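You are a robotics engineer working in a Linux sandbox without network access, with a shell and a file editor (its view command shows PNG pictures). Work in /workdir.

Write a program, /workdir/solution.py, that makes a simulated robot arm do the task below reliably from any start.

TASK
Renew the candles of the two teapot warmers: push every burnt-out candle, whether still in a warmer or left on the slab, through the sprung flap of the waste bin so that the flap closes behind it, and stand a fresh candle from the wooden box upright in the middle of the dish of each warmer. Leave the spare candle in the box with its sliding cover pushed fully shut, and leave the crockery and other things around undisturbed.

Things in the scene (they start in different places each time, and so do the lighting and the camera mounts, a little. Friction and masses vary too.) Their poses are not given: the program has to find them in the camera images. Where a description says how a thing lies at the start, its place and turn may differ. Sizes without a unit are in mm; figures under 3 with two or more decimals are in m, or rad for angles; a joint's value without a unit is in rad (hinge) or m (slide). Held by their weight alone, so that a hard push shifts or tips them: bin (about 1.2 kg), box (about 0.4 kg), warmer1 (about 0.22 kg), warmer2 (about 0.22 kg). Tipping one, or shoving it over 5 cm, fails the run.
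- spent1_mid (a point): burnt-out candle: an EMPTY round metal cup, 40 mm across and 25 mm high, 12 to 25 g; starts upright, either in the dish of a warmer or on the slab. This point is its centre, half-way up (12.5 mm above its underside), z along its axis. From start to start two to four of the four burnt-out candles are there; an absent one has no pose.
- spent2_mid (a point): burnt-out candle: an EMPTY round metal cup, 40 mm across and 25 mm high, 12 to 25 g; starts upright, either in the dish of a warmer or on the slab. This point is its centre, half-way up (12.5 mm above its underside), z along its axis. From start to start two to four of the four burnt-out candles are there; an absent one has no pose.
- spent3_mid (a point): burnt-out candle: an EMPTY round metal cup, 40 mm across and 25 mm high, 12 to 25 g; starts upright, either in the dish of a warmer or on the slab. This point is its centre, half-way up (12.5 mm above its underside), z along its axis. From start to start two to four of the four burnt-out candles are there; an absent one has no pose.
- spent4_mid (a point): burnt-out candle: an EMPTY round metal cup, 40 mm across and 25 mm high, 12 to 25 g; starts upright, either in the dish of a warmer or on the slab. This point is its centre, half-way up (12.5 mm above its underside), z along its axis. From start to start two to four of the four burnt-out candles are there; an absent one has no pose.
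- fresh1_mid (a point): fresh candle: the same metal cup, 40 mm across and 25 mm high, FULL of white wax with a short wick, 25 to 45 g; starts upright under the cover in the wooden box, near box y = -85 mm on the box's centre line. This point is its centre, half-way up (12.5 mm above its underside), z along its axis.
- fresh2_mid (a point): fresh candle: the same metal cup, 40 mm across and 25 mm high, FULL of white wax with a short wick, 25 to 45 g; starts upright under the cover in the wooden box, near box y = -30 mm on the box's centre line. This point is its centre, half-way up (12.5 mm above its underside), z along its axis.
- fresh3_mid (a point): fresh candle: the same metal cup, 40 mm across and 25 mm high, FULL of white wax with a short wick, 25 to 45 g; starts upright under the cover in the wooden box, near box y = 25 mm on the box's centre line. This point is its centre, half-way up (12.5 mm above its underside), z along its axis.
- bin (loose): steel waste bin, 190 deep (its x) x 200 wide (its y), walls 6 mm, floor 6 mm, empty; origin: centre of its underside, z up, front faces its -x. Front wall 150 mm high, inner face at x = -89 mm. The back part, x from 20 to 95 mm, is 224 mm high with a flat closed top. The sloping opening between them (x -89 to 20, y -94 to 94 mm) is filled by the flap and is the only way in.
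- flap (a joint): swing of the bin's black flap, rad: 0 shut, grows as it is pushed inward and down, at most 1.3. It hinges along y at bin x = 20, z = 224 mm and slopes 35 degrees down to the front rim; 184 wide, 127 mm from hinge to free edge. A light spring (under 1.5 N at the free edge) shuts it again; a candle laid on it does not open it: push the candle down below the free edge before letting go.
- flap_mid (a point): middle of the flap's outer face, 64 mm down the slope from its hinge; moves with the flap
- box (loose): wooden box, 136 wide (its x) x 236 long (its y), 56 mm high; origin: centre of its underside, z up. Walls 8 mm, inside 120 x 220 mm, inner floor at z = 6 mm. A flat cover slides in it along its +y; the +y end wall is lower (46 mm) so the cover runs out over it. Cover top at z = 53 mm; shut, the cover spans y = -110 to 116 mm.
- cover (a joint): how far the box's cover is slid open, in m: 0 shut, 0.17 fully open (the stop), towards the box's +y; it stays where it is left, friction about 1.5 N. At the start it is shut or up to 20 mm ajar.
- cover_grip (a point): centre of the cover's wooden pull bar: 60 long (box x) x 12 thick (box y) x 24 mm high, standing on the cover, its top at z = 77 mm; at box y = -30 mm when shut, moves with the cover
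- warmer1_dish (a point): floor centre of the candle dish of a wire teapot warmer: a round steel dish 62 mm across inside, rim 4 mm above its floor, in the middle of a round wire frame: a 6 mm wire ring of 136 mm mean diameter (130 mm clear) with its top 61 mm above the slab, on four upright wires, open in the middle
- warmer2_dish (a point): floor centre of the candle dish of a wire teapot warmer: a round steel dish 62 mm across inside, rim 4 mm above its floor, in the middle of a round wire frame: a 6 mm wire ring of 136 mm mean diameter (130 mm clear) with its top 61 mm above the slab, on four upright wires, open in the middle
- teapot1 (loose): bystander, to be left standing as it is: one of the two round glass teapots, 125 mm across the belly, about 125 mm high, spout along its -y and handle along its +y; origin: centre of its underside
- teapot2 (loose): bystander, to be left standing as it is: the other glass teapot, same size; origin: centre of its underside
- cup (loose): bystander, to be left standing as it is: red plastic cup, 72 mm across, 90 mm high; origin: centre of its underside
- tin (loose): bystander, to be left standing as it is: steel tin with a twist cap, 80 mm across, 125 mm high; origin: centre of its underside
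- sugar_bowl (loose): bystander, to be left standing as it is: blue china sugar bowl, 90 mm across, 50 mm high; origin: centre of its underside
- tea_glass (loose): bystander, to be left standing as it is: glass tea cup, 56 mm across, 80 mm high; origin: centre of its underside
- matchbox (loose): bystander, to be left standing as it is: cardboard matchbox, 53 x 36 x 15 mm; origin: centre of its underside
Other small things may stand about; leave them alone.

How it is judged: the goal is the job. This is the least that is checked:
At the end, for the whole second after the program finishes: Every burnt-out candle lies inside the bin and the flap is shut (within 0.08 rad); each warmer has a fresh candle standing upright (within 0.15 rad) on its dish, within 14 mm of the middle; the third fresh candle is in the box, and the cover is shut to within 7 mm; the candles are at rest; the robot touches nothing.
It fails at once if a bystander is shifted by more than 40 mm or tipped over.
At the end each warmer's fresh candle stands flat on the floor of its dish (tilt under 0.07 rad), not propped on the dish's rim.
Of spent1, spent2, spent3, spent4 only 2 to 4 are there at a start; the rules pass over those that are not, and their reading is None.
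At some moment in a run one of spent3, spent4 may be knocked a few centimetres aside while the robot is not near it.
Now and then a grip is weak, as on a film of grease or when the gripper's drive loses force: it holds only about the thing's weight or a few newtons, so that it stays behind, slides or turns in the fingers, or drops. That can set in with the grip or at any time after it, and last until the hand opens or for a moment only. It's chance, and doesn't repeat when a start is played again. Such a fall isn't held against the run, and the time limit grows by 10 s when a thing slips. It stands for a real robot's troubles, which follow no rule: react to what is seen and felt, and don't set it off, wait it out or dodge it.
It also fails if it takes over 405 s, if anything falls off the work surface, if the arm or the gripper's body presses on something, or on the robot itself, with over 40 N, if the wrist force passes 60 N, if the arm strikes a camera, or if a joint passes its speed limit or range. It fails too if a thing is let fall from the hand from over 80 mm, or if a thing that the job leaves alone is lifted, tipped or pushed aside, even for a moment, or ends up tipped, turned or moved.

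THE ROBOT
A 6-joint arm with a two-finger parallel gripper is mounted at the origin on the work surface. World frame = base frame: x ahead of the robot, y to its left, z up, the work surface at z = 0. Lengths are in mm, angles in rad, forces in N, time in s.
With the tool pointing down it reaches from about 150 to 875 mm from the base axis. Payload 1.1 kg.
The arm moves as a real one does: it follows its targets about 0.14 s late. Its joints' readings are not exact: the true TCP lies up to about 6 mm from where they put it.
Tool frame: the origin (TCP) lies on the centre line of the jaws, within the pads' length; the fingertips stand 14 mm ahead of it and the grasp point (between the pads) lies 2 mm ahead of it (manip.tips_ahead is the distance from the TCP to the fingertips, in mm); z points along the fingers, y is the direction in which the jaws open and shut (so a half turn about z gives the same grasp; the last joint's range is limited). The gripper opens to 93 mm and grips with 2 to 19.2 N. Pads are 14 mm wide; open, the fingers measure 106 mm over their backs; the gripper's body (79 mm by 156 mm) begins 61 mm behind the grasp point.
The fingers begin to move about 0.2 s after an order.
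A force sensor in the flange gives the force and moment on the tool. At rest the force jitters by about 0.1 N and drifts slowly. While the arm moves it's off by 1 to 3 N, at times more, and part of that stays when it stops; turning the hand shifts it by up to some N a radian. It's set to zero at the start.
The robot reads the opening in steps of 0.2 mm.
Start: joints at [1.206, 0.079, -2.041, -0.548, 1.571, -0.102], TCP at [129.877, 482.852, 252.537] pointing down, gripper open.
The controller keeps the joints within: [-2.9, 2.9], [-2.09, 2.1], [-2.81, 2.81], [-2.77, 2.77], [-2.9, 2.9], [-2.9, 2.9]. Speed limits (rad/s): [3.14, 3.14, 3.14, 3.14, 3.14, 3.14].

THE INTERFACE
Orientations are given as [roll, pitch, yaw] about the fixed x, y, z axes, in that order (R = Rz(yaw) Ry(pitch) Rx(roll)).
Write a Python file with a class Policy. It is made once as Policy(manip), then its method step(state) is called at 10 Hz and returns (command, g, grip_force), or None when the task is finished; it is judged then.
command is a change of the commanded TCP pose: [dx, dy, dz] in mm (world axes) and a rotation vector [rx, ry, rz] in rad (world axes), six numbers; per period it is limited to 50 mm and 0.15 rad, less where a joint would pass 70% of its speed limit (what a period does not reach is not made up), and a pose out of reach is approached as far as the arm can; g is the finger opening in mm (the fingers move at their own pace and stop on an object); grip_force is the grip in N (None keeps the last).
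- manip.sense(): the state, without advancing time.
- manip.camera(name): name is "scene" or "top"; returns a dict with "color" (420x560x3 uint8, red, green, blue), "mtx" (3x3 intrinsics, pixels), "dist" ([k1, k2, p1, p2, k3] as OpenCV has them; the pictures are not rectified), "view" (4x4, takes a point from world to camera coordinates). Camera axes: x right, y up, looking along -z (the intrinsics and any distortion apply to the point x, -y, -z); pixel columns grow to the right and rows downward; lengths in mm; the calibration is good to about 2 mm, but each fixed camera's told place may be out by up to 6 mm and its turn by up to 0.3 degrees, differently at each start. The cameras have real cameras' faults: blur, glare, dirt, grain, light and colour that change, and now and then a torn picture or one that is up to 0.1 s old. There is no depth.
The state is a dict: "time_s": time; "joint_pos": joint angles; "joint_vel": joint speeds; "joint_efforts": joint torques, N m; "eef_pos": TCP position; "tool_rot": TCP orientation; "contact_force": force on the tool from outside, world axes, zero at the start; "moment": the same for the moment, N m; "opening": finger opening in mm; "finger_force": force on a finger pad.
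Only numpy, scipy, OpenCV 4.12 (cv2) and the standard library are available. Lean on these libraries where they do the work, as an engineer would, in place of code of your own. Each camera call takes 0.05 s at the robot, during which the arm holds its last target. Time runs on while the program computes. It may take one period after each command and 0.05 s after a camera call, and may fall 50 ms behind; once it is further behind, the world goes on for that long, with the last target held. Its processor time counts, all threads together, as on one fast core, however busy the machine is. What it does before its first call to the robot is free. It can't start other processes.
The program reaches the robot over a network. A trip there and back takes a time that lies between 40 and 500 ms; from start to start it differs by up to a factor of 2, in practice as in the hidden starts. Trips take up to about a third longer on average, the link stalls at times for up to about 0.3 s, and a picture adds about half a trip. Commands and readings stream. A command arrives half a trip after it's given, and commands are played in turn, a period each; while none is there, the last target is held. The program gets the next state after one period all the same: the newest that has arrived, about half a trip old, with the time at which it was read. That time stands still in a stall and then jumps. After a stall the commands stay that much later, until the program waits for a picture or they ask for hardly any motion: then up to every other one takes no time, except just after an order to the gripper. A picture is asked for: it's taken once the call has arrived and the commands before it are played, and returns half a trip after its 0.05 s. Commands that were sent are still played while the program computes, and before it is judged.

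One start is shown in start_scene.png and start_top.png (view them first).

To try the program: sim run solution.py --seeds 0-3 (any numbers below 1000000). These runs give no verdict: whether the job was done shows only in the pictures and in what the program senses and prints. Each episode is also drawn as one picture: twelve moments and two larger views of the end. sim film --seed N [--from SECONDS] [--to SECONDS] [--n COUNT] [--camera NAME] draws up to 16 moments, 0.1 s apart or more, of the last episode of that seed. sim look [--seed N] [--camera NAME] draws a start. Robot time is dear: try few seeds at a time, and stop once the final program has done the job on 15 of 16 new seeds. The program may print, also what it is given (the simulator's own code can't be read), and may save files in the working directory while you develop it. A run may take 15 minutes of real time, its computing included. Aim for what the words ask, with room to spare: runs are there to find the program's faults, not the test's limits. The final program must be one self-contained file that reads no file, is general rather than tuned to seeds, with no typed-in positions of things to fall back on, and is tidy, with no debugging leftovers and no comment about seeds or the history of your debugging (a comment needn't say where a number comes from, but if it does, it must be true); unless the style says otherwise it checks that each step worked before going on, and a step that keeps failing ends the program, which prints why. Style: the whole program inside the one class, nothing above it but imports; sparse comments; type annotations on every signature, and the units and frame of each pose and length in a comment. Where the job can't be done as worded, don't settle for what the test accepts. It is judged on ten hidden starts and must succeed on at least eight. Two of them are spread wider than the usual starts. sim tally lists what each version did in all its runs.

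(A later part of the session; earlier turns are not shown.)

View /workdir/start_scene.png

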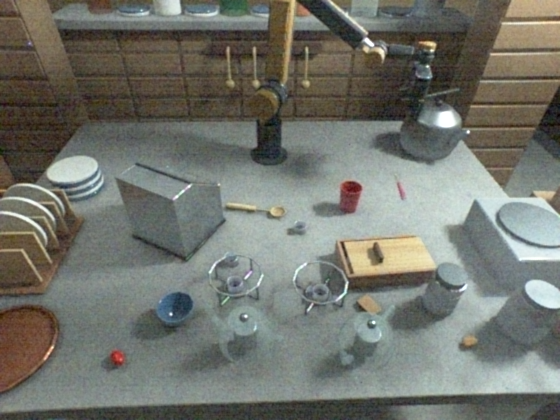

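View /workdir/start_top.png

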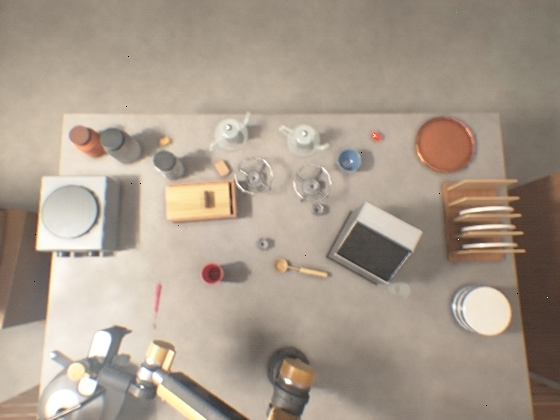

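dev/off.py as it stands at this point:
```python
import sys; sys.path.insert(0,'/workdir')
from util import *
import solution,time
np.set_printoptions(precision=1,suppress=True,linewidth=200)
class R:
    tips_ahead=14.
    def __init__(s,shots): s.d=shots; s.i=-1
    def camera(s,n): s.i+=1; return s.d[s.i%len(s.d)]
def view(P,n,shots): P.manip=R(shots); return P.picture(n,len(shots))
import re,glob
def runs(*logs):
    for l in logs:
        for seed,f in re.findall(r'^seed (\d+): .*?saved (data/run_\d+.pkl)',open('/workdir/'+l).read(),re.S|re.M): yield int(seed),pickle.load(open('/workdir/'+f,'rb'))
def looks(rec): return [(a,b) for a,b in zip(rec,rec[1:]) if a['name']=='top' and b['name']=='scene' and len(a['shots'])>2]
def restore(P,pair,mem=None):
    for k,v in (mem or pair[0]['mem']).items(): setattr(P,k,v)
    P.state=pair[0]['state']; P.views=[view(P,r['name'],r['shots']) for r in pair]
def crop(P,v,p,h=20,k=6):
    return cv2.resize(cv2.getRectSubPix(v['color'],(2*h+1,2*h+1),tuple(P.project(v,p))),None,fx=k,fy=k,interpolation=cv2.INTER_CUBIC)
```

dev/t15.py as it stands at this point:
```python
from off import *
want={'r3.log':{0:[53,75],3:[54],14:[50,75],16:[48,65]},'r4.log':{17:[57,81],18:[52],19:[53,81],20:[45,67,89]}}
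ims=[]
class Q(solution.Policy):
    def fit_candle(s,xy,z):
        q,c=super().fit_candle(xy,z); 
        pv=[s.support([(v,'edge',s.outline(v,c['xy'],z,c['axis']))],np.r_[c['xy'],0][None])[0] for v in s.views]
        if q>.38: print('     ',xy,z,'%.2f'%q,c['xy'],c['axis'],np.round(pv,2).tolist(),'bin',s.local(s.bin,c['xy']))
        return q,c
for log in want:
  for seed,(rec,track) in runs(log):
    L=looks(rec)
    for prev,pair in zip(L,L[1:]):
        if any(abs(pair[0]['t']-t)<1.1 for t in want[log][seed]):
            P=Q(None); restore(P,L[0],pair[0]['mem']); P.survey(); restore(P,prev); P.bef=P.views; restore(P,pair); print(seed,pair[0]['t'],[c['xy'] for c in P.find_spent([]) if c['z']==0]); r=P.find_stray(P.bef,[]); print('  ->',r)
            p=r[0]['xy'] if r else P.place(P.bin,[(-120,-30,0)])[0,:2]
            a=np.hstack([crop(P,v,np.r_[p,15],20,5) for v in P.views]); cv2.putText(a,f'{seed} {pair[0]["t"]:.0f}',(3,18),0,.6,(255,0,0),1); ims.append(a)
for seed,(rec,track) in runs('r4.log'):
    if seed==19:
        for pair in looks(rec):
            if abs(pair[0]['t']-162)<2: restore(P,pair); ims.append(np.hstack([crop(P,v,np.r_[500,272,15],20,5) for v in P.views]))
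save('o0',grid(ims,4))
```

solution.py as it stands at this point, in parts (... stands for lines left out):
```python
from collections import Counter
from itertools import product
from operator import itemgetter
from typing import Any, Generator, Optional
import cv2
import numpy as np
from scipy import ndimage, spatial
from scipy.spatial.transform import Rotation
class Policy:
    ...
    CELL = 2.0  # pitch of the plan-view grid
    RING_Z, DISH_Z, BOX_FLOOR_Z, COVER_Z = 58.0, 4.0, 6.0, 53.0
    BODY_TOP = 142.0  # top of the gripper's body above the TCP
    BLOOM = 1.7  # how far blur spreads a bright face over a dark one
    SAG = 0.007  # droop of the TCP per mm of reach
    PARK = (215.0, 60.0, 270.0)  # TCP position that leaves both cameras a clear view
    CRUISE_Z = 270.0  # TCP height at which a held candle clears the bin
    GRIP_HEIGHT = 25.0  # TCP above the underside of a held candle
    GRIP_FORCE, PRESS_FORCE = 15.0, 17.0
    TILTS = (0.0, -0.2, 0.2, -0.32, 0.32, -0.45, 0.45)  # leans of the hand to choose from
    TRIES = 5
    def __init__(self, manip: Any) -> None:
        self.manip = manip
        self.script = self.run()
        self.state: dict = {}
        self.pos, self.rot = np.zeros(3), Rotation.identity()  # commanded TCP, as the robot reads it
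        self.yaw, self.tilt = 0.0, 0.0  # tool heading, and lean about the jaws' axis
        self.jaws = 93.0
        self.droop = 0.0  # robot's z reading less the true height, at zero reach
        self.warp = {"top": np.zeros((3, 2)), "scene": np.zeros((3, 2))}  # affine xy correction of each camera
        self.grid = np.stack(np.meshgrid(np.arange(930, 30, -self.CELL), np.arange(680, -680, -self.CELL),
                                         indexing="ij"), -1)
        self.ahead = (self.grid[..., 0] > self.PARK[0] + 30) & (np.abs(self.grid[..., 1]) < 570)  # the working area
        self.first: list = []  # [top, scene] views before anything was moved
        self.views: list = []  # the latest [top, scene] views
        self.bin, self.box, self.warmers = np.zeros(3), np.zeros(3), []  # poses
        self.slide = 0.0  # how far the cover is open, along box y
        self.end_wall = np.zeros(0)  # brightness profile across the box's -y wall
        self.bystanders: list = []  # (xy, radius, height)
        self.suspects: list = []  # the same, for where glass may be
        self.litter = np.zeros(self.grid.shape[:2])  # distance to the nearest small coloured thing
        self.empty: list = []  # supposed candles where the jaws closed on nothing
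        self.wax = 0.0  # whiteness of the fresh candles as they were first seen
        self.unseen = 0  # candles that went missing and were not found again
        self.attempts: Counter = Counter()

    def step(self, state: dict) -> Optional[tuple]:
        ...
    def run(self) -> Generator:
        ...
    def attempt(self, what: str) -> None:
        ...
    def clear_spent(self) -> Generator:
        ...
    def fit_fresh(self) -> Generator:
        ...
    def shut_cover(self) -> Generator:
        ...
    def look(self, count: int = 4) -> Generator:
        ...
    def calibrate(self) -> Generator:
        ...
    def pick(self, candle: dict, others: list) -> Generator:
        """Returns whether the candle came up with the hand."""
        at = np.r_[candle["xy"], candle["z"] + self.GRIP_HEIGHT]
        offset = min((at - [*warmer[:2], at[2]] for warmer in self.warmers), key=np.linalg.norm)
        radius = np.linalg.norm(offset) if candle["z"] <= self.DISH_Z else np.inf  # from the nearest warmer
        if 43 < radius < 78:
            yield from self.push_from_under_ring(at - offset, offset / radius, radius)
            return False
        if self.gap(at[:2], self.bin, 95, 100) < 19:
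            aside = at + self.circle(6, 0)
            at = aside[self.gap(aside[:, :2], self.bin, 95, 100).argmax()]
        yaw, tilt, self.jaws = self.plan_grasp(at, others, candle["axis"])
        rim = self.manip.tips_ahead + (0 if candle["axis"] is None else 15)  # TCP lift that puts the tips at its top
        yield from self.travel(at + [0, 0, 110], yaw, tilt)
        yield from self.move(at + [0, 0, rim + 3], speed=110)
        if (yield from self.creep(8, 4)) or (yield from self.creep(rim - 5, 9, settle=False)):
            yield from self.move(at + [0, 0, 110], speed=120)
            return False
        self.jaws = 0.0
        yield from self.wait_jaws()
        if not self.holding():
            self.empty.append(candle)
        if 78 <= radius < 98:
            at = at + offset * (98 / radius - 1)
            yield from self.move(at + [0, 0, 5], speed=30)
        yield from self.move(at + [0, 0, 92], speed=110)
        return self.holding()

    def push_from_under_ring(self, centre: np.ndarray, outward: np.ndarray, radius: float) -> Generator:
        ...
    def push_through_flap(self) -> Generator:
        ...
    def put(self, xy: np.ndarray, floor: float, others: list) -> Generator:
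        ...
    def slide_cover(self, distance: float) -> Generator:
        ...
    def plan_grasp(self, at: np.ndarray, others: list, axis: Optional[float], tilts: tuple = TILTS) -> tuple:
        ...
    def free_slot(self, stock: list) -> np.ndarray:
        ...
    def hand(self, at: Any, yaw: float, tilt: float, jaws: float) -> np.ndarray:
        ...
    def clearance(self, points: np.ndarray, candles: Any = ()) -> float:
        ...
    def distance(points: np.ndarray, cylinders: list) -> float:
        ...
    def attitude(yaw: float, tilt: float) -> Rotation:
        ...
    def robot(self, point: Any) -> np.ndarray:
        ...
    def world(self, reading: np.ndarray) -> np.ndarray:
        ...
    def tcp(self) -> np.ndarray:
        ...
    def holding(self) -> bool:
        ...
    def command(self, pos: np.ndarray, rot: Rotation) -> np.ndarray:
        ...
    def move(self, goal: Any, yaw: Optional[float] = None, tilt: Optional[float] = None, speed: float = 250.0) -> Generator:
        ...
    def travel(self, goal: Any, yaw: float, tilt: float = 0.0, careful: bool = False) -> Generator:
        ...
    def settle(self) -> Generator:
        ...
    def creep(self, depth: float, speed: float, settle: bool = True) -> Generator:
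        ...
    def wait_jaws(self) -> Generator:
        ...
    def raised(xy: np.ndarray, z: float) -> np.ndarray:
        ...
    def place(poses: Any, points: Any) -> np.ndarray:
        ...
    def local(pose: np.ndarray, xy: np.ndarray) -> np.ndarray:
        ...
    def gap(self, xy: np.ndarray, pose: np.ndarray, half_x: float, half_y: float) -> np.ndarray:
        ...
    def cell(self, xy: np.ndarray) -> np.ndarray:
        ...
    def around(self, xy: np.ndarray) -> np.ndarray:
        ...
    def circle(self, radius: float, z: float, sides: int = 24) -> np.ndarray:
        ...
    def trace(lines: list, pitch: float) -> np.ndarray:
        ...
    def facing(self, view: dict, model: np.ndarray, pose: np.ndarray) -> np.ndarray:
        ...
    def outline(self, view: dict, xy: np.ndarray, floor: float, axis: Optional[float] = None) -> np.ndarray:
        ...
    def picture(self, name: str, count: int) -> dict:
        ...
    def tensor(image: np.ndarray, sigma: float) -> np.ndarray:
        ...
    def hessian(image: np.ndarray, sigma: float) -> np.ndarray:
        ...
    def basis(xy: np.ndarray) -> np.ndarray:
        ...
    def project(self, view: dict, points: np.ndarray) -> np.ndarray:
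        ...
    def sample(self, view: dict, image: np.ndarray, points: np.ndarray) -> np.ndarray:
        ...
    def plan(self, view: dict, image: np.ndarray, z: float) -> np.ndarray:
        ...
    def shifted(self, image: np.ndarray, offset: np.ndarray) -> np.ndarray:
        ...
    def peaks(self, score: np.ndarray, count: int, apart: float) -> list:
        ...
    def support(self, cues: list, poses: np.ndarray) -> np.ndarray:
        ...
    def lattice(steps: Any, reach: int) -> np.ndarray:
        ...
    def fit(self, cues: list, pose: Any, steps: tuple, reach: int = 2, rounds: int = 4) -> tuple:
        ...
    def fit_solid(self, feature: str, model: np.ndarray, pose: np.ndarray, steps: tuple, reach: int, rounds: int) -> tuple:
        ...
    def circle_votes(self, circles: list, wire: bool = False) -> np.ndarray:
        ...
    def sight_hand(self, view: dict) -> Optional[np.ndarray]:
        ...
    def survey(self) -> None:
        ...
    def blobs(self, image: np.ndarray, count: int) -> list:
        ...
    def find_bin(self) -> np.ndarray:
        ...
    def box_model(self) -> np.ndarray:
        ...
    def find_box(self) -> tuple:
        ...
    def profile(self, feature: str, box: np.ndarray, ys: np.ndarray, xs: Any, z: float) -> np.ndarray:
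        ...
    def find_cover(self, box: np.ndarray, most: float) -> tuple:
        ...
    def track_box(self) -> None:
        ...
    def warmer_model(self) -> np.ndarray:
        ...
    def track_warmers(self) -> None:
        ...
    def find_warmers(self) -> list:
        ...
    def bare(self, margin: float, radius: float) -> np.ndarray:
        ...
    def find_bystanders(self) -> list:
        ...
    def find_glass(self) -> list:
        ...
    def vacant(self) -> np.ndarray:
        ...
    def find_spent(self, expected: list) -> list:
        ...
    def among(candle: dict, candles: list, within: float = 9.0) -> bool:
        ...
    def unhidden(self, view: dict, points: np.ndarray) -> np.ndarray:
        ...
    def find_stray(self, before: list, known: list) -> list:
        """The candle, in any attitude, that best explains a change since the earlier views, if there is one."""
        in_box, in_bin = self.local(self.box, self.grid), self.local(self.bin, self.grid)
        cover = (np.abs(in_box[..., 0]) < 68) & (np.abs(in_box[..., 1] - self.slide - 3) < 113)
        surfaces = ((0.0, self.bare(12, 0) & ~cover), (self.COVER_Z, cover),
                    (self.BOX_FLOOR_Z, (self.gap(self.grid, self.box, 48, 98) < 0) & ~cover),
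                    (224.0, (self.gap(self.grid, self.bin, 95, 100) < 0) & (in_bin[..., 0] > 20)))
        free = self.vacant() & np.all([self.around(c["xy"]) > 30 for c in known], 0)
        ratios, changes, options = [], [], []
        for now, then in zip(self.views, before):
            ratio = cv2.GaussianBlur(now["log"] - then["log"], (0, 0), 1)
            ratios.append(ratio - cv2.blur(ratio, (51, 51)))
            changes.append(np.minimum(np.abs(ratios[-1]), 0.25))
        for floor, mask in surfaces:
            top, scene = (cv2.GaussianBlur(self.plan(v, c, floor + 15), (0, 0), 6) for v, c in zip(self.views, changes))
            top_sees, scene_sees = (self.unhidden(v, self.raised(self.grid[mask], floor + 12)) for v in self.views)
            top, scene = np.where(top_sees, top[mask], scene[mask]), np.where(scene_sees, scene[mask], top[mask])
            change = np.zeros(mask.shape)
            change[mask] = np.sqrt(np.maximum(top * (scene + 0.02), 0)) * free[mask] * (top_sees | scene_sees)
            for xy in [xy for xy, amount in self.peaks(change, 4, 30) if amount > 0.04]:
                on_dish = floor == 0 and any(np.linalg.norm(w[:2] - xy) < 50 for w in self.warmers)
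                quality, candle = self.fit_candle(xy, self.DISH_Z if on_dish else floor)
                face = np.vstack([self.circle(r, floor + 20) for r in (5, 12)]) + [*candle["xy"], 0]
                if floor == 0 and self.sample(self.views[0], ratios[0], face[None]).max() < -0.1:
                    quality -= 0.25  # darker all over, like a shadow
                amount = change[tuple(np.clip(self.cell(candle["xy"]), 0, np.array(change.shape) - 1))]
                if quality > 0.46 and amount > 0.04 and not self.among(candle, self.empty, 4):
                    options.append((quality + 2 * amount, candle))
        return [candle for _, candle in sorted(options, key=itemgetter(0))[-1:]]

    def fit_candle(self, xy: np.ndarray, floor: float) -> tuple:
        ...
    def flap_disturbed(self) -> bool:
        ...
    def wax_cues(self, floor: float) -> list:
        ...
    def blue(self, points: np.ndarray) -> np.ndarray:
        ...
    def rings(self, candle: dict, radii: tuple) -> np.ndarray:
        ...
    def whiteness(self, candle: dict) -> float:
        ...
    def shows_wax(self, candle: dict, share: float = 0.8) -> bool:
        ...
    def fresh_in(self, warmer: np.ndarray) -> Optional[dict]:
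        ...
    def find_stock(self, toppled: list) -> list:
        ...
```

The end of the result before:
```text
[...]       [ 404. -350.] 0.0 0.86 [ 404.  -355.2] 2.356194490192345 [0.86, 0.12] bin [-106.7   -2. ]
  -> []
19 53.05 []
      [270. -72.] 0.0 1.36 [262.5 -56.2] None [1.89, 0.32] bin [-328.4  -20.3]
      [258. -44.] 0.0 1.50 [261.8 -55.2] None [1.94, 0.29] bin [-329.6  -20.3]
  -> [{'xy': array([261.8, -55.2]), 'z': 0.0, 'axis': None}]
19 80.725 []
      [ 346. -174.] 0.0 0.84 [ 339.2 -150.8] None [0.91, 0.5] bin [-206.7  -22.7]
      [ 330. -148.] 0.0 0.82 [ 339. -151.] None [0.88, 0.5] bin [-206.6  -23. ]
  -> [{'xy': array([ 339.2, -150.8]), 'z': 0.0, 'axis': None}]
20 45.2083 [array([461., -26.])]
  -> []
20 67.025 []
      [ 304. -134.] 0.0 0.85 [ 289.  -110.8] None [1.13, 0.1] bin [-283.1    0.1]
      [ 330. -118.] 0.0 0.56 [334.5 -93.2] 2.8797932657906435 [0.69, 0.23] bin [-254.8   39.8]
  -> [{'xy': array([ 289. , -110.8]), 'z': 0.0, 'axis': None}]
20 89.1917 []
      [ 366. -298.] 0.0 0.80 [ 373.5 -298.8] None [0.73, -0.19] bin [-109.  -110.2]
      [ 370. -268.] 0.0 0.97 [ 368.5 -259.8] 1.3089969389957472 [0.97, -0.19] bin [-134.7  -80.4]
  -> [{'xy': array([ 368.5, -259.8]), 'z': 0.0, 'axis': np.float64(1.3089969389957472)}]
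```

```bash
cd /workdir/dev; cat > t19.py <<'E'
from off import *
want={'r3.log':{0:[(75,[(426.2,-293.2,None),(424,-264.5,None)])],14:[(75,[(397.8,-338.8,1.57),(386.2,-375.2,None)])],3:[(54,[(66,-573,None)])]},'r4.log':{18:[(52,[(404,-355,2.356)])],20:[(89,[(373.5,-298.8,None),(368.5,-259.8,1.31)]),(67,[(289,-110.8,None)])]}}
ims=[]
for log in want:
  for seed,(rec,track) in runs(log):
    L=looks(rec)
    for prev,pair in zip(L,L[1:]):
      for t,cs in want[log].get(seed,[]):
        if abs(pair[0]['t']-t)<1.1:
            P=solution.Policy(None); restore(P,pair); p=np.r_[cs[0][:2],15]; row=[]
            for v in P.views:
                a=np.clip(crop(P,v,p,30,6)*1.3,0,255); c0=P.project(v,p)
                for (x,y,ax),col in zip(cs,((255,0,0),(0,255,0))):
                    for q in P.project(v,P.outline(v,np.array([x,y]),0,ax)[:,0]+[x,y,0]): cv2.circle(a,tuple(((q-c0+30.5)*6).astype(int).tolist()),1,col,-1)
                row.append(a)
            a=np.hstack(row); cv2.putText(a,f'{seed} {t}',(3,18),0,.6,(255,0,0),1); ims.append(a)
save('o0',grid(ims,2))
E
python3 t19.py
```

View /workdir/dev/pics/o0.png

```text
The path /workdir/dev/pics/o0.png does not exist. Please provide a valid path.
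```

View /workdir/pics/o0.png

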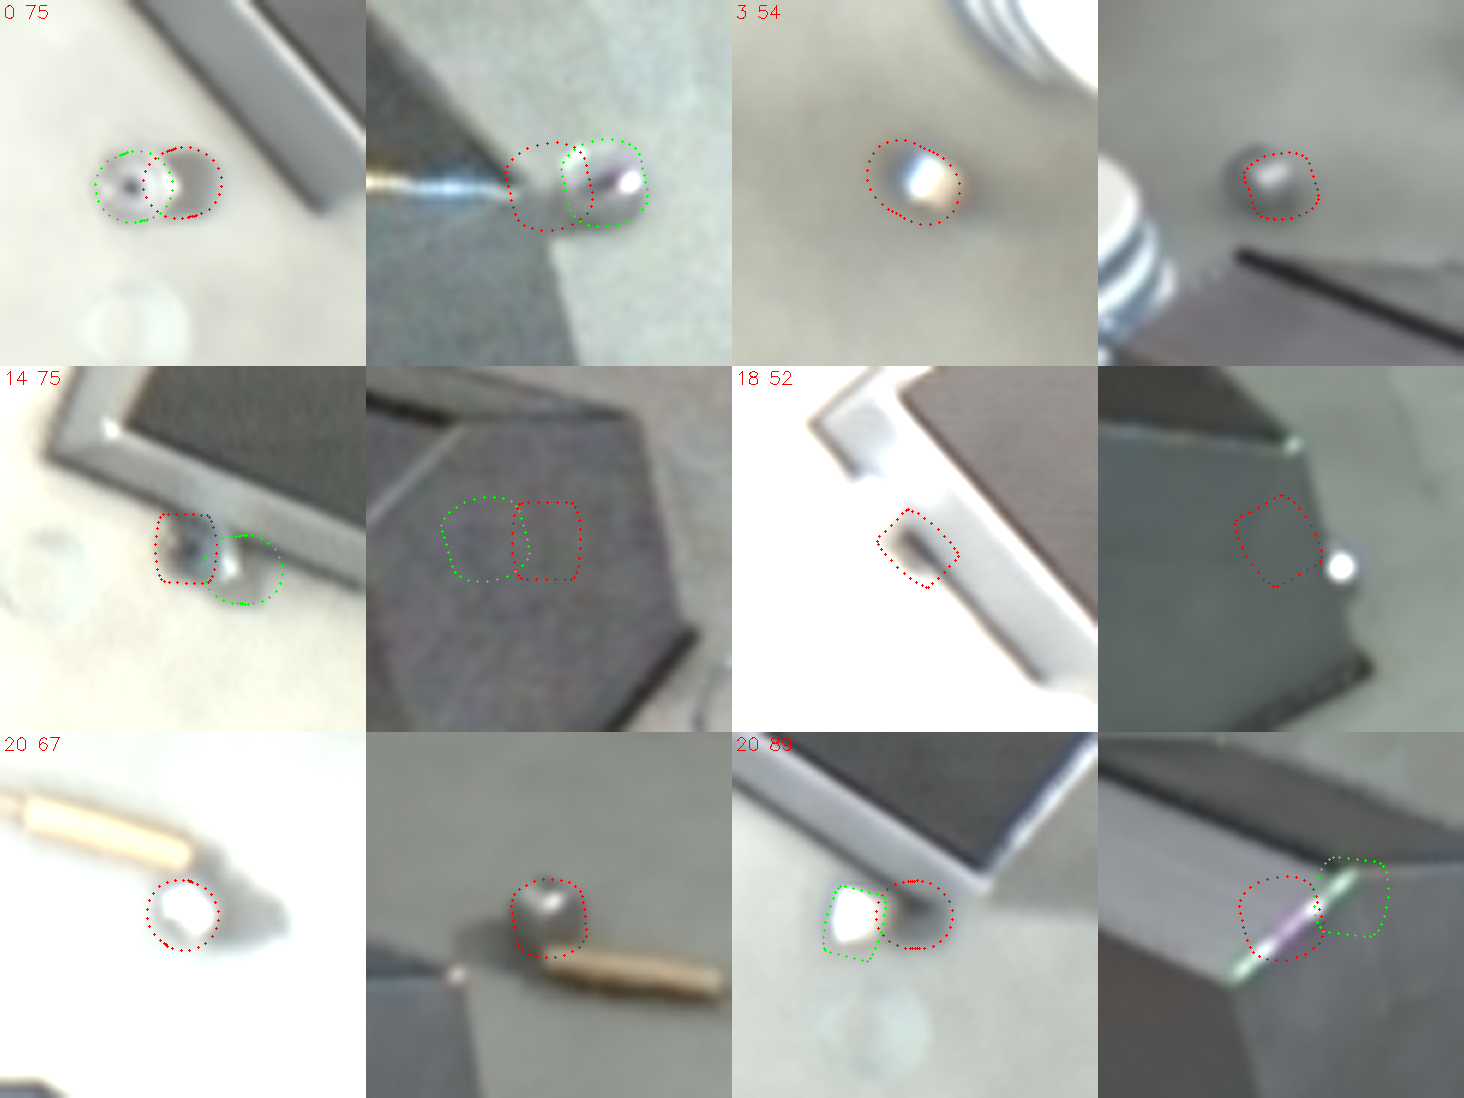

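```bash
cd /workdir && python3 - <<'E'
s=open('solution.py').read()
def rep(a,b):
    global s
    assert s.count(a)==1,(s.count(a),a)
    s=s.replace(a,b)
rep('''        self.empty: list = []  # supposed candles where the jaws closed on nothing
''','''        self.empty: list = []  # supposed candles where the jaws closed on nothing
        self.blocked: list = []  # supposed candles where the fingers met something on the way down
''')
rep('''            yield from self.move(at + [0, 0, 110], speed=120)
            return False
''','''            self.blocked.append(candle)
            yield from self.move(at + [0, 0, 110], speed=120)
            return False
''')
rep('self.bare(12, 0) & ~cover','self.bare(5, 0) & ~cover')
rep('''                if quality > 0.46 and amount > 0.04 and not self.among(candle, self.empty, 4):
''','''                quality -= 0.25 * sum(self.among(candle, [tried]) for tried in self.empty + self.blocked)
                if quality > 0.46 and amount > 0.04:
''')
open('solution.py','w').write(s)
E
cd dev; python3 t15.py | grep -v '^     '; cd ..; sim run dev/dbg.py --seeds 100-103 2>&1 | tee r5.log
```

```text
0 52.9667 []
  -> [{'xy': array([ 521.5, -200.5]), 'z': 0.0, 'axis': None}]
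0 75.15 [array([ 424. , -264.5])]
  -> [{'xy': array([ 426.2, -293.2]), 'z': 0.0, 'axis': None}]
3 54.4917 []
  -> [{'xy': array([  66.2, -573. ]), 'z': 0.0, 'axis': None}]
14 50.1583 []
  -> [{'xy': array([474. ,  33.5]), 'z': 0.0, 'axis': None}]
14 75.4917 []
  -> [{'xy': array([ 386.2, -375.2]), 'z': 0.0, 'axis': None}]
16 48.175 [array([469.5, 104. ])]
  -> [{'xy': array([421.8, 101.8]), 'z': 0.0, 'axis': None}]
16 65.2583 []
  -> [{'xy': array([480.2, 126.5]), 'z': 0.0, 'axis': None}]
17 57.2583 [array([ 413.5, -210.5])]
  -> [{'xy': array([ 414.8, -212.2]), 'z': 0.0, 'axis': None}]
17 80.8083 [array([281.5, -89.5])]
  -> [{'xy': array([278.2, -93.2]), 'z': 0.0, 'axis': None}]
18 52.0833 [array([403. ,  82.5])]
  -> [{'xy': array([ 404. , -355.2]), 'z': 0.0, 'axis': np.float64(2.356194490192345)}]
19 53.05 []
  -> [{'xy': array([261.8, -55.2]), 'z': 0.0, 'axis': None}]
19 80.725 []
  -> [{'xy': array([ 339.2, -150.8]), 'z': 0.0, 'axis': None}]
20 45.2083 [array([461., -26.])]
  -> []
20 67.025 []
  -> [{'xy': array([ 289. , -110.8]), 'z': 0.0, 'axis': None}]
20 89.1917 []
  -> [{'xy': array([ 368.5, -259.8]), 'z': 0.0, 'axis': np.float64(1.3089969389957472)}]
seed 100: ran (182.93 s, 9.41 s of it while the program computed)
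  peaks (forces smoothed over 0.04 s; joint_speed as a share of its limit): {'wrist_N': 19.26, 'joint_speed': 0.48}
  printed:
    2.3 survey [[509.5, -364.81, -0.89], [524.5, 290.5, 0.1], 12.5, [[638.75, 16.25, -0.3], [603.45, -145.65, 0.05]]] [[[728.0, 392.0], 42, 126], [[282.0, 254.0], 37, 90], [[764.0, -80.0], 64, 85], [[778.0, 108.0], 64, 85]] droop 0.0
    17.4 sight_hand [-4.75, -6.75]
    17.4 sight_hand [-6.5, 4.0]
    21.4 sight_hand [-4.0, -5.25]
    21.4 sight_hand [-6.5, 3.0]
    24.3 sight_hand [-4.25, -6.25]
    24.3 sight_hand [-9.5, 3.5]
    24.3 survey [[517.75, -366.37, -0.88], [529.5, 292.0, 0.1], 6.5, [[609.25, -149.7, 0.05], [642.6, 13.0, -0.29]]] [[[732.0, 392.0], 42, 126], [[290.0, 258.0], 37, 90], [[768.0, -78.0], 64, 85], [[784.0, 106.0], 64, 85]] droop -0.5
    31.0 find_spent [([459.0, -194.0], 0.0, None), ([438.5, 14.0], 0.0, None), ([613.0, -143.0], 4.0, None)]
    31.0 grasp [ 459. -194.   25.] [-0.4, 0.0, 66.0] room 20
    42.1 pick True open 39.5
    50.5 push_through_flap True open 61.9
    53.0 find_spent [([438.5, 14.0], 0.0, None), ([613.0, -144.0], 4.0, None)]
    53.0 grasp [438.5  14.   25. ] [0.23, 0.0, 66.0] room 29
    63.9 pick True open 39.5
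    73.4 push_through_flap True open 61.9
    76.0 find_spent [([613.0, -143.5], 4.0, None)]
    76.0 grasp [ 613.  -143.5   29. ] [0.57, 0.0, 66.0] room 18
    87.5 pick True open 39.5
    96.6 push_through_flap True open 61.9
    99.2 find_spent []
    113.2 slide_cover None open 0.4
    115.9 box [[528.98, 297.48, 0.1], 126.5]
    115.9 find_stock [([529.1, 268.3], 6.0, None), ([537.3, 215.8], 6.0, None)]
    115.9 grasp [529.1 268.3  31. ] [-0.93, 0.0, 66.0] room 18
    126.7 pick True open 39.5
    126.7 grasp [ 609.2 -149.7   29. ] [-0.04, 0.0, 66.0] room 22
    136.3 put True open 54.0
    138.8 box [[528.93, 297.97, 0.1], 126.0]
    138.8 fresh_in ([608.8, -149.2], 4.0, None)
    138.8 find_stock [([536.7, 215.8], 6.0, None)]
    138.8 grasp [536.7 215.8  31. ] [1.68, 0.0, 66.0] room 18
    150.1 pick True open 39.5
    150.1 grasp [641.4  13.   29. ] [-0.08, 0.0, 66.0] room 22
    159.2 put True open 54.0
    161.7 box [[528.93, 297.97, 0.1], 126.0]
    161.7 fresh_in ([608.8, -150.3], 4.0, None)
    161.7 fresh_in ([641.0, 13.0], 4.0, None)
    176.5 slide_cover None open 0.4
    178.7 box [[528.98, 297.48, 0.1], -1.0]
    Done: burnt-out candles binned, both warmers renewed, cover shut.
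    saved data/run_1799225318637126784.pkl
seed 101: ran (177.55 s, 8.9 s of it while the program computed)
  peaks (forces smoothed over 0.04 s; joint_speed as a share of its limit): {'wrist_N': 19.52, 'joint_speed': 0.43}
  printed:
    2.2 survey [[495.69, -411.38, -0.55], [413.5, 405.0, -0.02], 7.5, [[646.75, -142.5, 0.09], [532.85, -15.45, 0.25]]] [[[684.0, 326.0], 42, 126], [[346.0, 216.0], 37, 90], [[814.0, -190.0], 64, 85], [[744.0, 78.0], 64, 85]] droop 0.0
    19.6 sight_hand [-3.75, 2.75]
    19.6 sight_hand [-2.5, -1.5]
    24.9 sight_hand [-1.5, 2.75]
    24.9 sight_hand [-1.5, 2.0]
    28.7 sight_hand [-1.25, 3.5]
    28.7 sight_hand [-2.0, 2.5]
    28.7 survey [[503.19, -417.5, -0.54], [416.5, 403.0, -0.02], 9.5, [[647.95, -145.25, 0.09], [534.85, -17.9, 0.25]]] [[[686.0, 324.0], 42, 126], [[348.0, 214.0], 37, 90], [[814.0, -192.0], 64, 85], [[746.0, 76.0], 64, 85]] droop -0.5
    36.1 find_spent [([405.5, -163.0], 0.0, None), ([647.0, -145.0], 4.0, None)]
    36.1 grasp [ 405.5 -163.    25. ] [0.02, 0.0, 66.0] room 60
    48.1 pick True open 39.5
    57.1 push_through_flap True open 61.9
    59.9 find_spent [([647.0, -145.5], 4.0, None)]
    59.9 grasp [ 647.  -145.5   29. ] [-0.02, 0.0, 66.0] room 22
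    72.7 pick True open 39.5
    82.2 push_through_flap True open 61.9
    85.0 find_spent []
    100.4 slide_cover None open 0.4
    103.3 box [[416.67, 411.5, -0.02], 124.5]
    103.3 find_stock [([415.1, 383.0], 6.0, None), ([419.0, 326.0], 6.0, None)]
    103.3 grasp [415.1 383.   31. ] [-1.15, 0.0, 66.0] room 18
    115.9 pick True open 39.5
    115.9 grasp [ 647.5 -145.2   29. ] [-0.72, 0.0, 66.0] room 22
    126.5 put True open 54.0
    129.3 box [[416.67, 411.5, -0.02], 124.5]
    129.3 fresh_in ([647.4, -143.2], 4.0, None)
    129.3 find_stock [([418.5, 326.0], 6.0, None)]
    129.3 grasp [418.5 326.   31. ] [1.56, 0.0, 66.0] room 14
    141.6 pick True open 39.5
    141.6 grasp [534.1 -17.5  29. ] [1.57, 0.0, 66.0] room 22
    151.0 put True open 54.0
    153.9 box [[416.66, 411.0, -0.02], 125.0]
    153.9 fresh_in ([647.4, -143.2], 4.0, None)
    153.9 fresh_in ([535.1, -15.0], 4.0, None)
    169.8 slide_cover None open 0.4
    172.3 box [[416.66, 411.0, -0.02], -0.5]
    Done: burnt-out candles binned, both warmers renewed, cover shut.
    saved data/run_1799225306552017444.pkl
seed 102: ran (199.37 s, 10.36 s of it while the program computed)
  peaks (forces smoothed over 0.04 s; joint_speed as a share of its limit): {'wrist_N': 19.0, 'joint_speed': 0.49}
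  printed:
    2.2 survey [[403.5, -410.5, -0.75], [482.5, 325.0, 0.0], 12.0, [[609.6, -230.3, 0.69], [516.3, 57.95, -0.23]]] [[[664.0, 392.0], 42, 126], [[318.0, 246.0], 37, 90], [[772.0, -94.0], 64, 85], [[790.0, 100.0], 64, 85]] droop 0.0
    18.1 sight_hand [0.25, 3.75]
    18.1 sight_hand [-10.5, -1.0]
    22.4 sight_hand [3.25, 6.0]
    22.4 sight_hand [-7.5, 0.0]
    25.8 sight_hand [3.5, 6.0]
    25.8 sight_hand [-9.0, 0.5]
    25.8 survey [[401.56, -415.0, -0.73], [484.5, 324.0, 0.02], 13.5, [[616.35, -230.55, 0.69], [523.75, 59.0, -0.21]]] [[[668.0, 392.0], 42, 126], [[318.0, 244.0], 37, 90], [[772.0, -96.0], 64, 85], [[792.0, 102.0], 64, 85]] droop -0.5
    32.3 find_spent [([445.0, -3.5], 0.0, None), ([466.0, -154.0], 0.0, None), ([527.5, 55.5], 4.0, None)]
    32.3 grasp [445.   -3.5  25. ] [0.39, 0.0, 66.0] room 19
    43.2 pick True open 39.5
    52.8 push_through_flap True open 61.9
    55.3 find_spent [([466.5, -153.0], 0.0, None), ([527.5, 55.5], 4.0, None)]
    55.3 grasp [ 466.5 -153.    25. ] [-0.02, 0.0, 66.0] room 56
    66.3 pick True open 39.5
    75.2 push_through_flap True open 61.9
    77.7 find_spent [([527.5, 55.5], 4.0, None)]
    77.7 grasp [527.5  55.5  29. ] [0.0, 0.0, 66.0] room 18
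    88.6 pick False open 0.4
    90.7 find_spent [([526.5, 58.5], 4.0, None)]
    90.7 grasp [526.5  58.5  29. ] [0.01, 0.0, 66.0] room 21
    101.9 pick True open 39.5
    112.1 push_through_flap True open 61.9
    114.6 find_spent []
    128.7 slide_cover None open 0.4
    131.5 box [[484.46, 327.0, 0.02], 130.0]
    131.5 find_stock [([490.4, 295.1], 6.0, None), ([493.2, 241.1], 6.0, None)]
    131.5 grasp [490.4 295.1  31. ] [-0.96, 0.0, 66.0] room 16
    142.5 pick True open 39.5
    142.5 grasp [ 615.2 -231.    29. ] [-1.16, 0.0, 66.0] room 22
    152.7 put True open 54.0
    155.4 box [[484.46, 327.0, 0.02], 130.0]
    155.4 fresh_in ([615.7, -230.4], 4.0, None)
    155.4 find_stock [([492.7, 241.1], 6.0, None)]
    155.4 grasp [492.7 241.1  31. ] [-1.54, 0.0, 66.0] room 11
    166.9 pick True open 39.5
    166.9 grasp [524.1  59.   29. ] [-1.59, 0.0, 66.0] room 22
    174.8 put True open 54.0
    177.3 box [[484.46, 326.5, 0.02], 130.5]
    177.3 fresh_in ([615.7, -230.4], 4.0, None)
    177.3 fresh_in ([525.2, 58.0], 4.0, None)
    192.6 slide_cover None open 0.4
    195.1 box [[484.49, 325.0, 0.02], 0.0]
    Done: burnt-out candles binned, both warmers renewed, cover shut.
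    saved data/run_1799225340049988148.pkl
seed 103: ran (206.82 s, 10.06 s of it while the program computed)
  peaks (forces smoothed over 0.04 s; joint_speed as a share of its limit): {'wrist_N': 18.05, 'joint_speed': 0.48}
  printed:
    2.3 survey [[479.68, -390.81, -0.4], [491.0, 309.5, 0.03], 16.0, [[551.85, 60.9, 0.33], [710.0, -94.35, -0.55]]] [[[738.0, 324.0], 42, 126], [[304.0, 190.0], 37, 90], [[872.0, -202.0], 64, 85], [[838.0, 196.0], 64, 85]] droop 0.0
    17.6 sight_hand None
    17.6 sight_hand [-4.0, -8.5]
    21.6 sight_hand [-1.25, 12.25]
    21.6 sight_hand [-2.5, -5.0]
    24.9 sight_hand [-0.75, 12.25]
    24.9 sight_hand [-1.0, -3.0]
    24.9 survey [[474.69, -390.75, -0.37], [493.0, 316.0, 0.02], 17.0, [[551.25, 66.25, 0.31], [710.35, -89.85, -0.53]]] [[[744.0, 318.0], 42, 126], [[306.0, 192.0], 37, 90], [[872.0, -206.0], 64, 85], [[840.0, 200.0], 64, 85]] droop -0.5
    31.4 find_spent [([416.5, -238.0], 0.0, None), ([435.0, 6.0], 0.0, None), ([548.5, 60.0], 4.0, None), ([700.5, -92.5], 4.0, None)]
    31.4 grasp [ 416.5 -238.    25. ] [-1.32, 0.0, 66.0] room 7
    42.6 pick True open 39.5
    51.4 push_through_flap True open 61.9
    54.0 find_spent [([435.0, 6.0], 0.0, None), ([548.5, 60.0], 4.0, None), ([700.5, -92.5], 4.0, None)]
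    54.0 grasp [435.   6.  25.] [-0.19, 0.0, 66.0] room 33
    64.5 pick True open 39.5
    74.0 push_through_flap True open 61.9
    76.8 find_spent [([548.5, 60.0], 4.0, None), ([700.5, -92.5], 4.0, None)]
    76.8 grasp [548.5  60.   29. ] [0.71, 0.0, 66.0] room 18
    87.8 pick True open 39.5
    97.7 push_through_flap True open 61.9
    100.4 find_spent [([700.5, -92.5], 4.0, None)]
    100.4 grasp [700.5 -92.5  29. ] [0.67, 0.0, 66.0] room 17
    111.9 pick True open 39.5
    121.5 push_through_flap True open 61.9
    124.1 find_spent []
    137.8 slide_cover None open 0.4
    140.5 box [[492.88, 321.0, 0.02], 128.0]
    140.5 find_stock [([488.1, 292.9], 6.0, None), ([492.5, 237.0], 6.0, None)]
    140.5 grasp [488.1 292.9  31. ] [-0.96, 0.0, 66.0] room 16
    151.2 pick True open 39.5
    151.2 grasp [551.2  65.8  29. ] [-1.28, 0.0, 66.0] room 22
    159.7 put True open 54.0
    162.0 box [[492.88, 321.0, 0.02], 128.0]
    162.0 fresh_in ([550.4, 66.8], 4.0, None)
    162.0 find_stock [([492.0, 237.0], 6.0, None)]
    162.0 grasp [492. 237.  31.] [-1.55, 0.0, 66.0] room 15
    173.4 pick True open 39.5
    173.4 grasp [710.  -89.9  29. ] [-1.53, 0.0, 66.0] room 22
    182.7 put True open 54.0
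    185.5 box [[492.86, 321.5, 0.02], 127.5]
    185.5 fresh_in ([550.4, 66.4], 4.0, None)
    185.5 fresh_in ([709.8, -88.5], 4.0, None)
    200.2 slide_cover None open 0.4
    202.7 box [[492.85, 322.0, 0.02], -2.0]
    Done: burnt-out candles binned, both warmers renewed, cover shut.
    saved data/run_1799225338304493102.pkl
seed 100 drawn, picture: /workdir/pics/film_40_100.png
seed 101 drawn, picture: /workdir/pics/film_40_101.png
seed 102 drawn, picture: /workdir/pics/film_40_102.png
seed 103 drawn, picture: /workdir/pics/film_40_103.png
4 run
```

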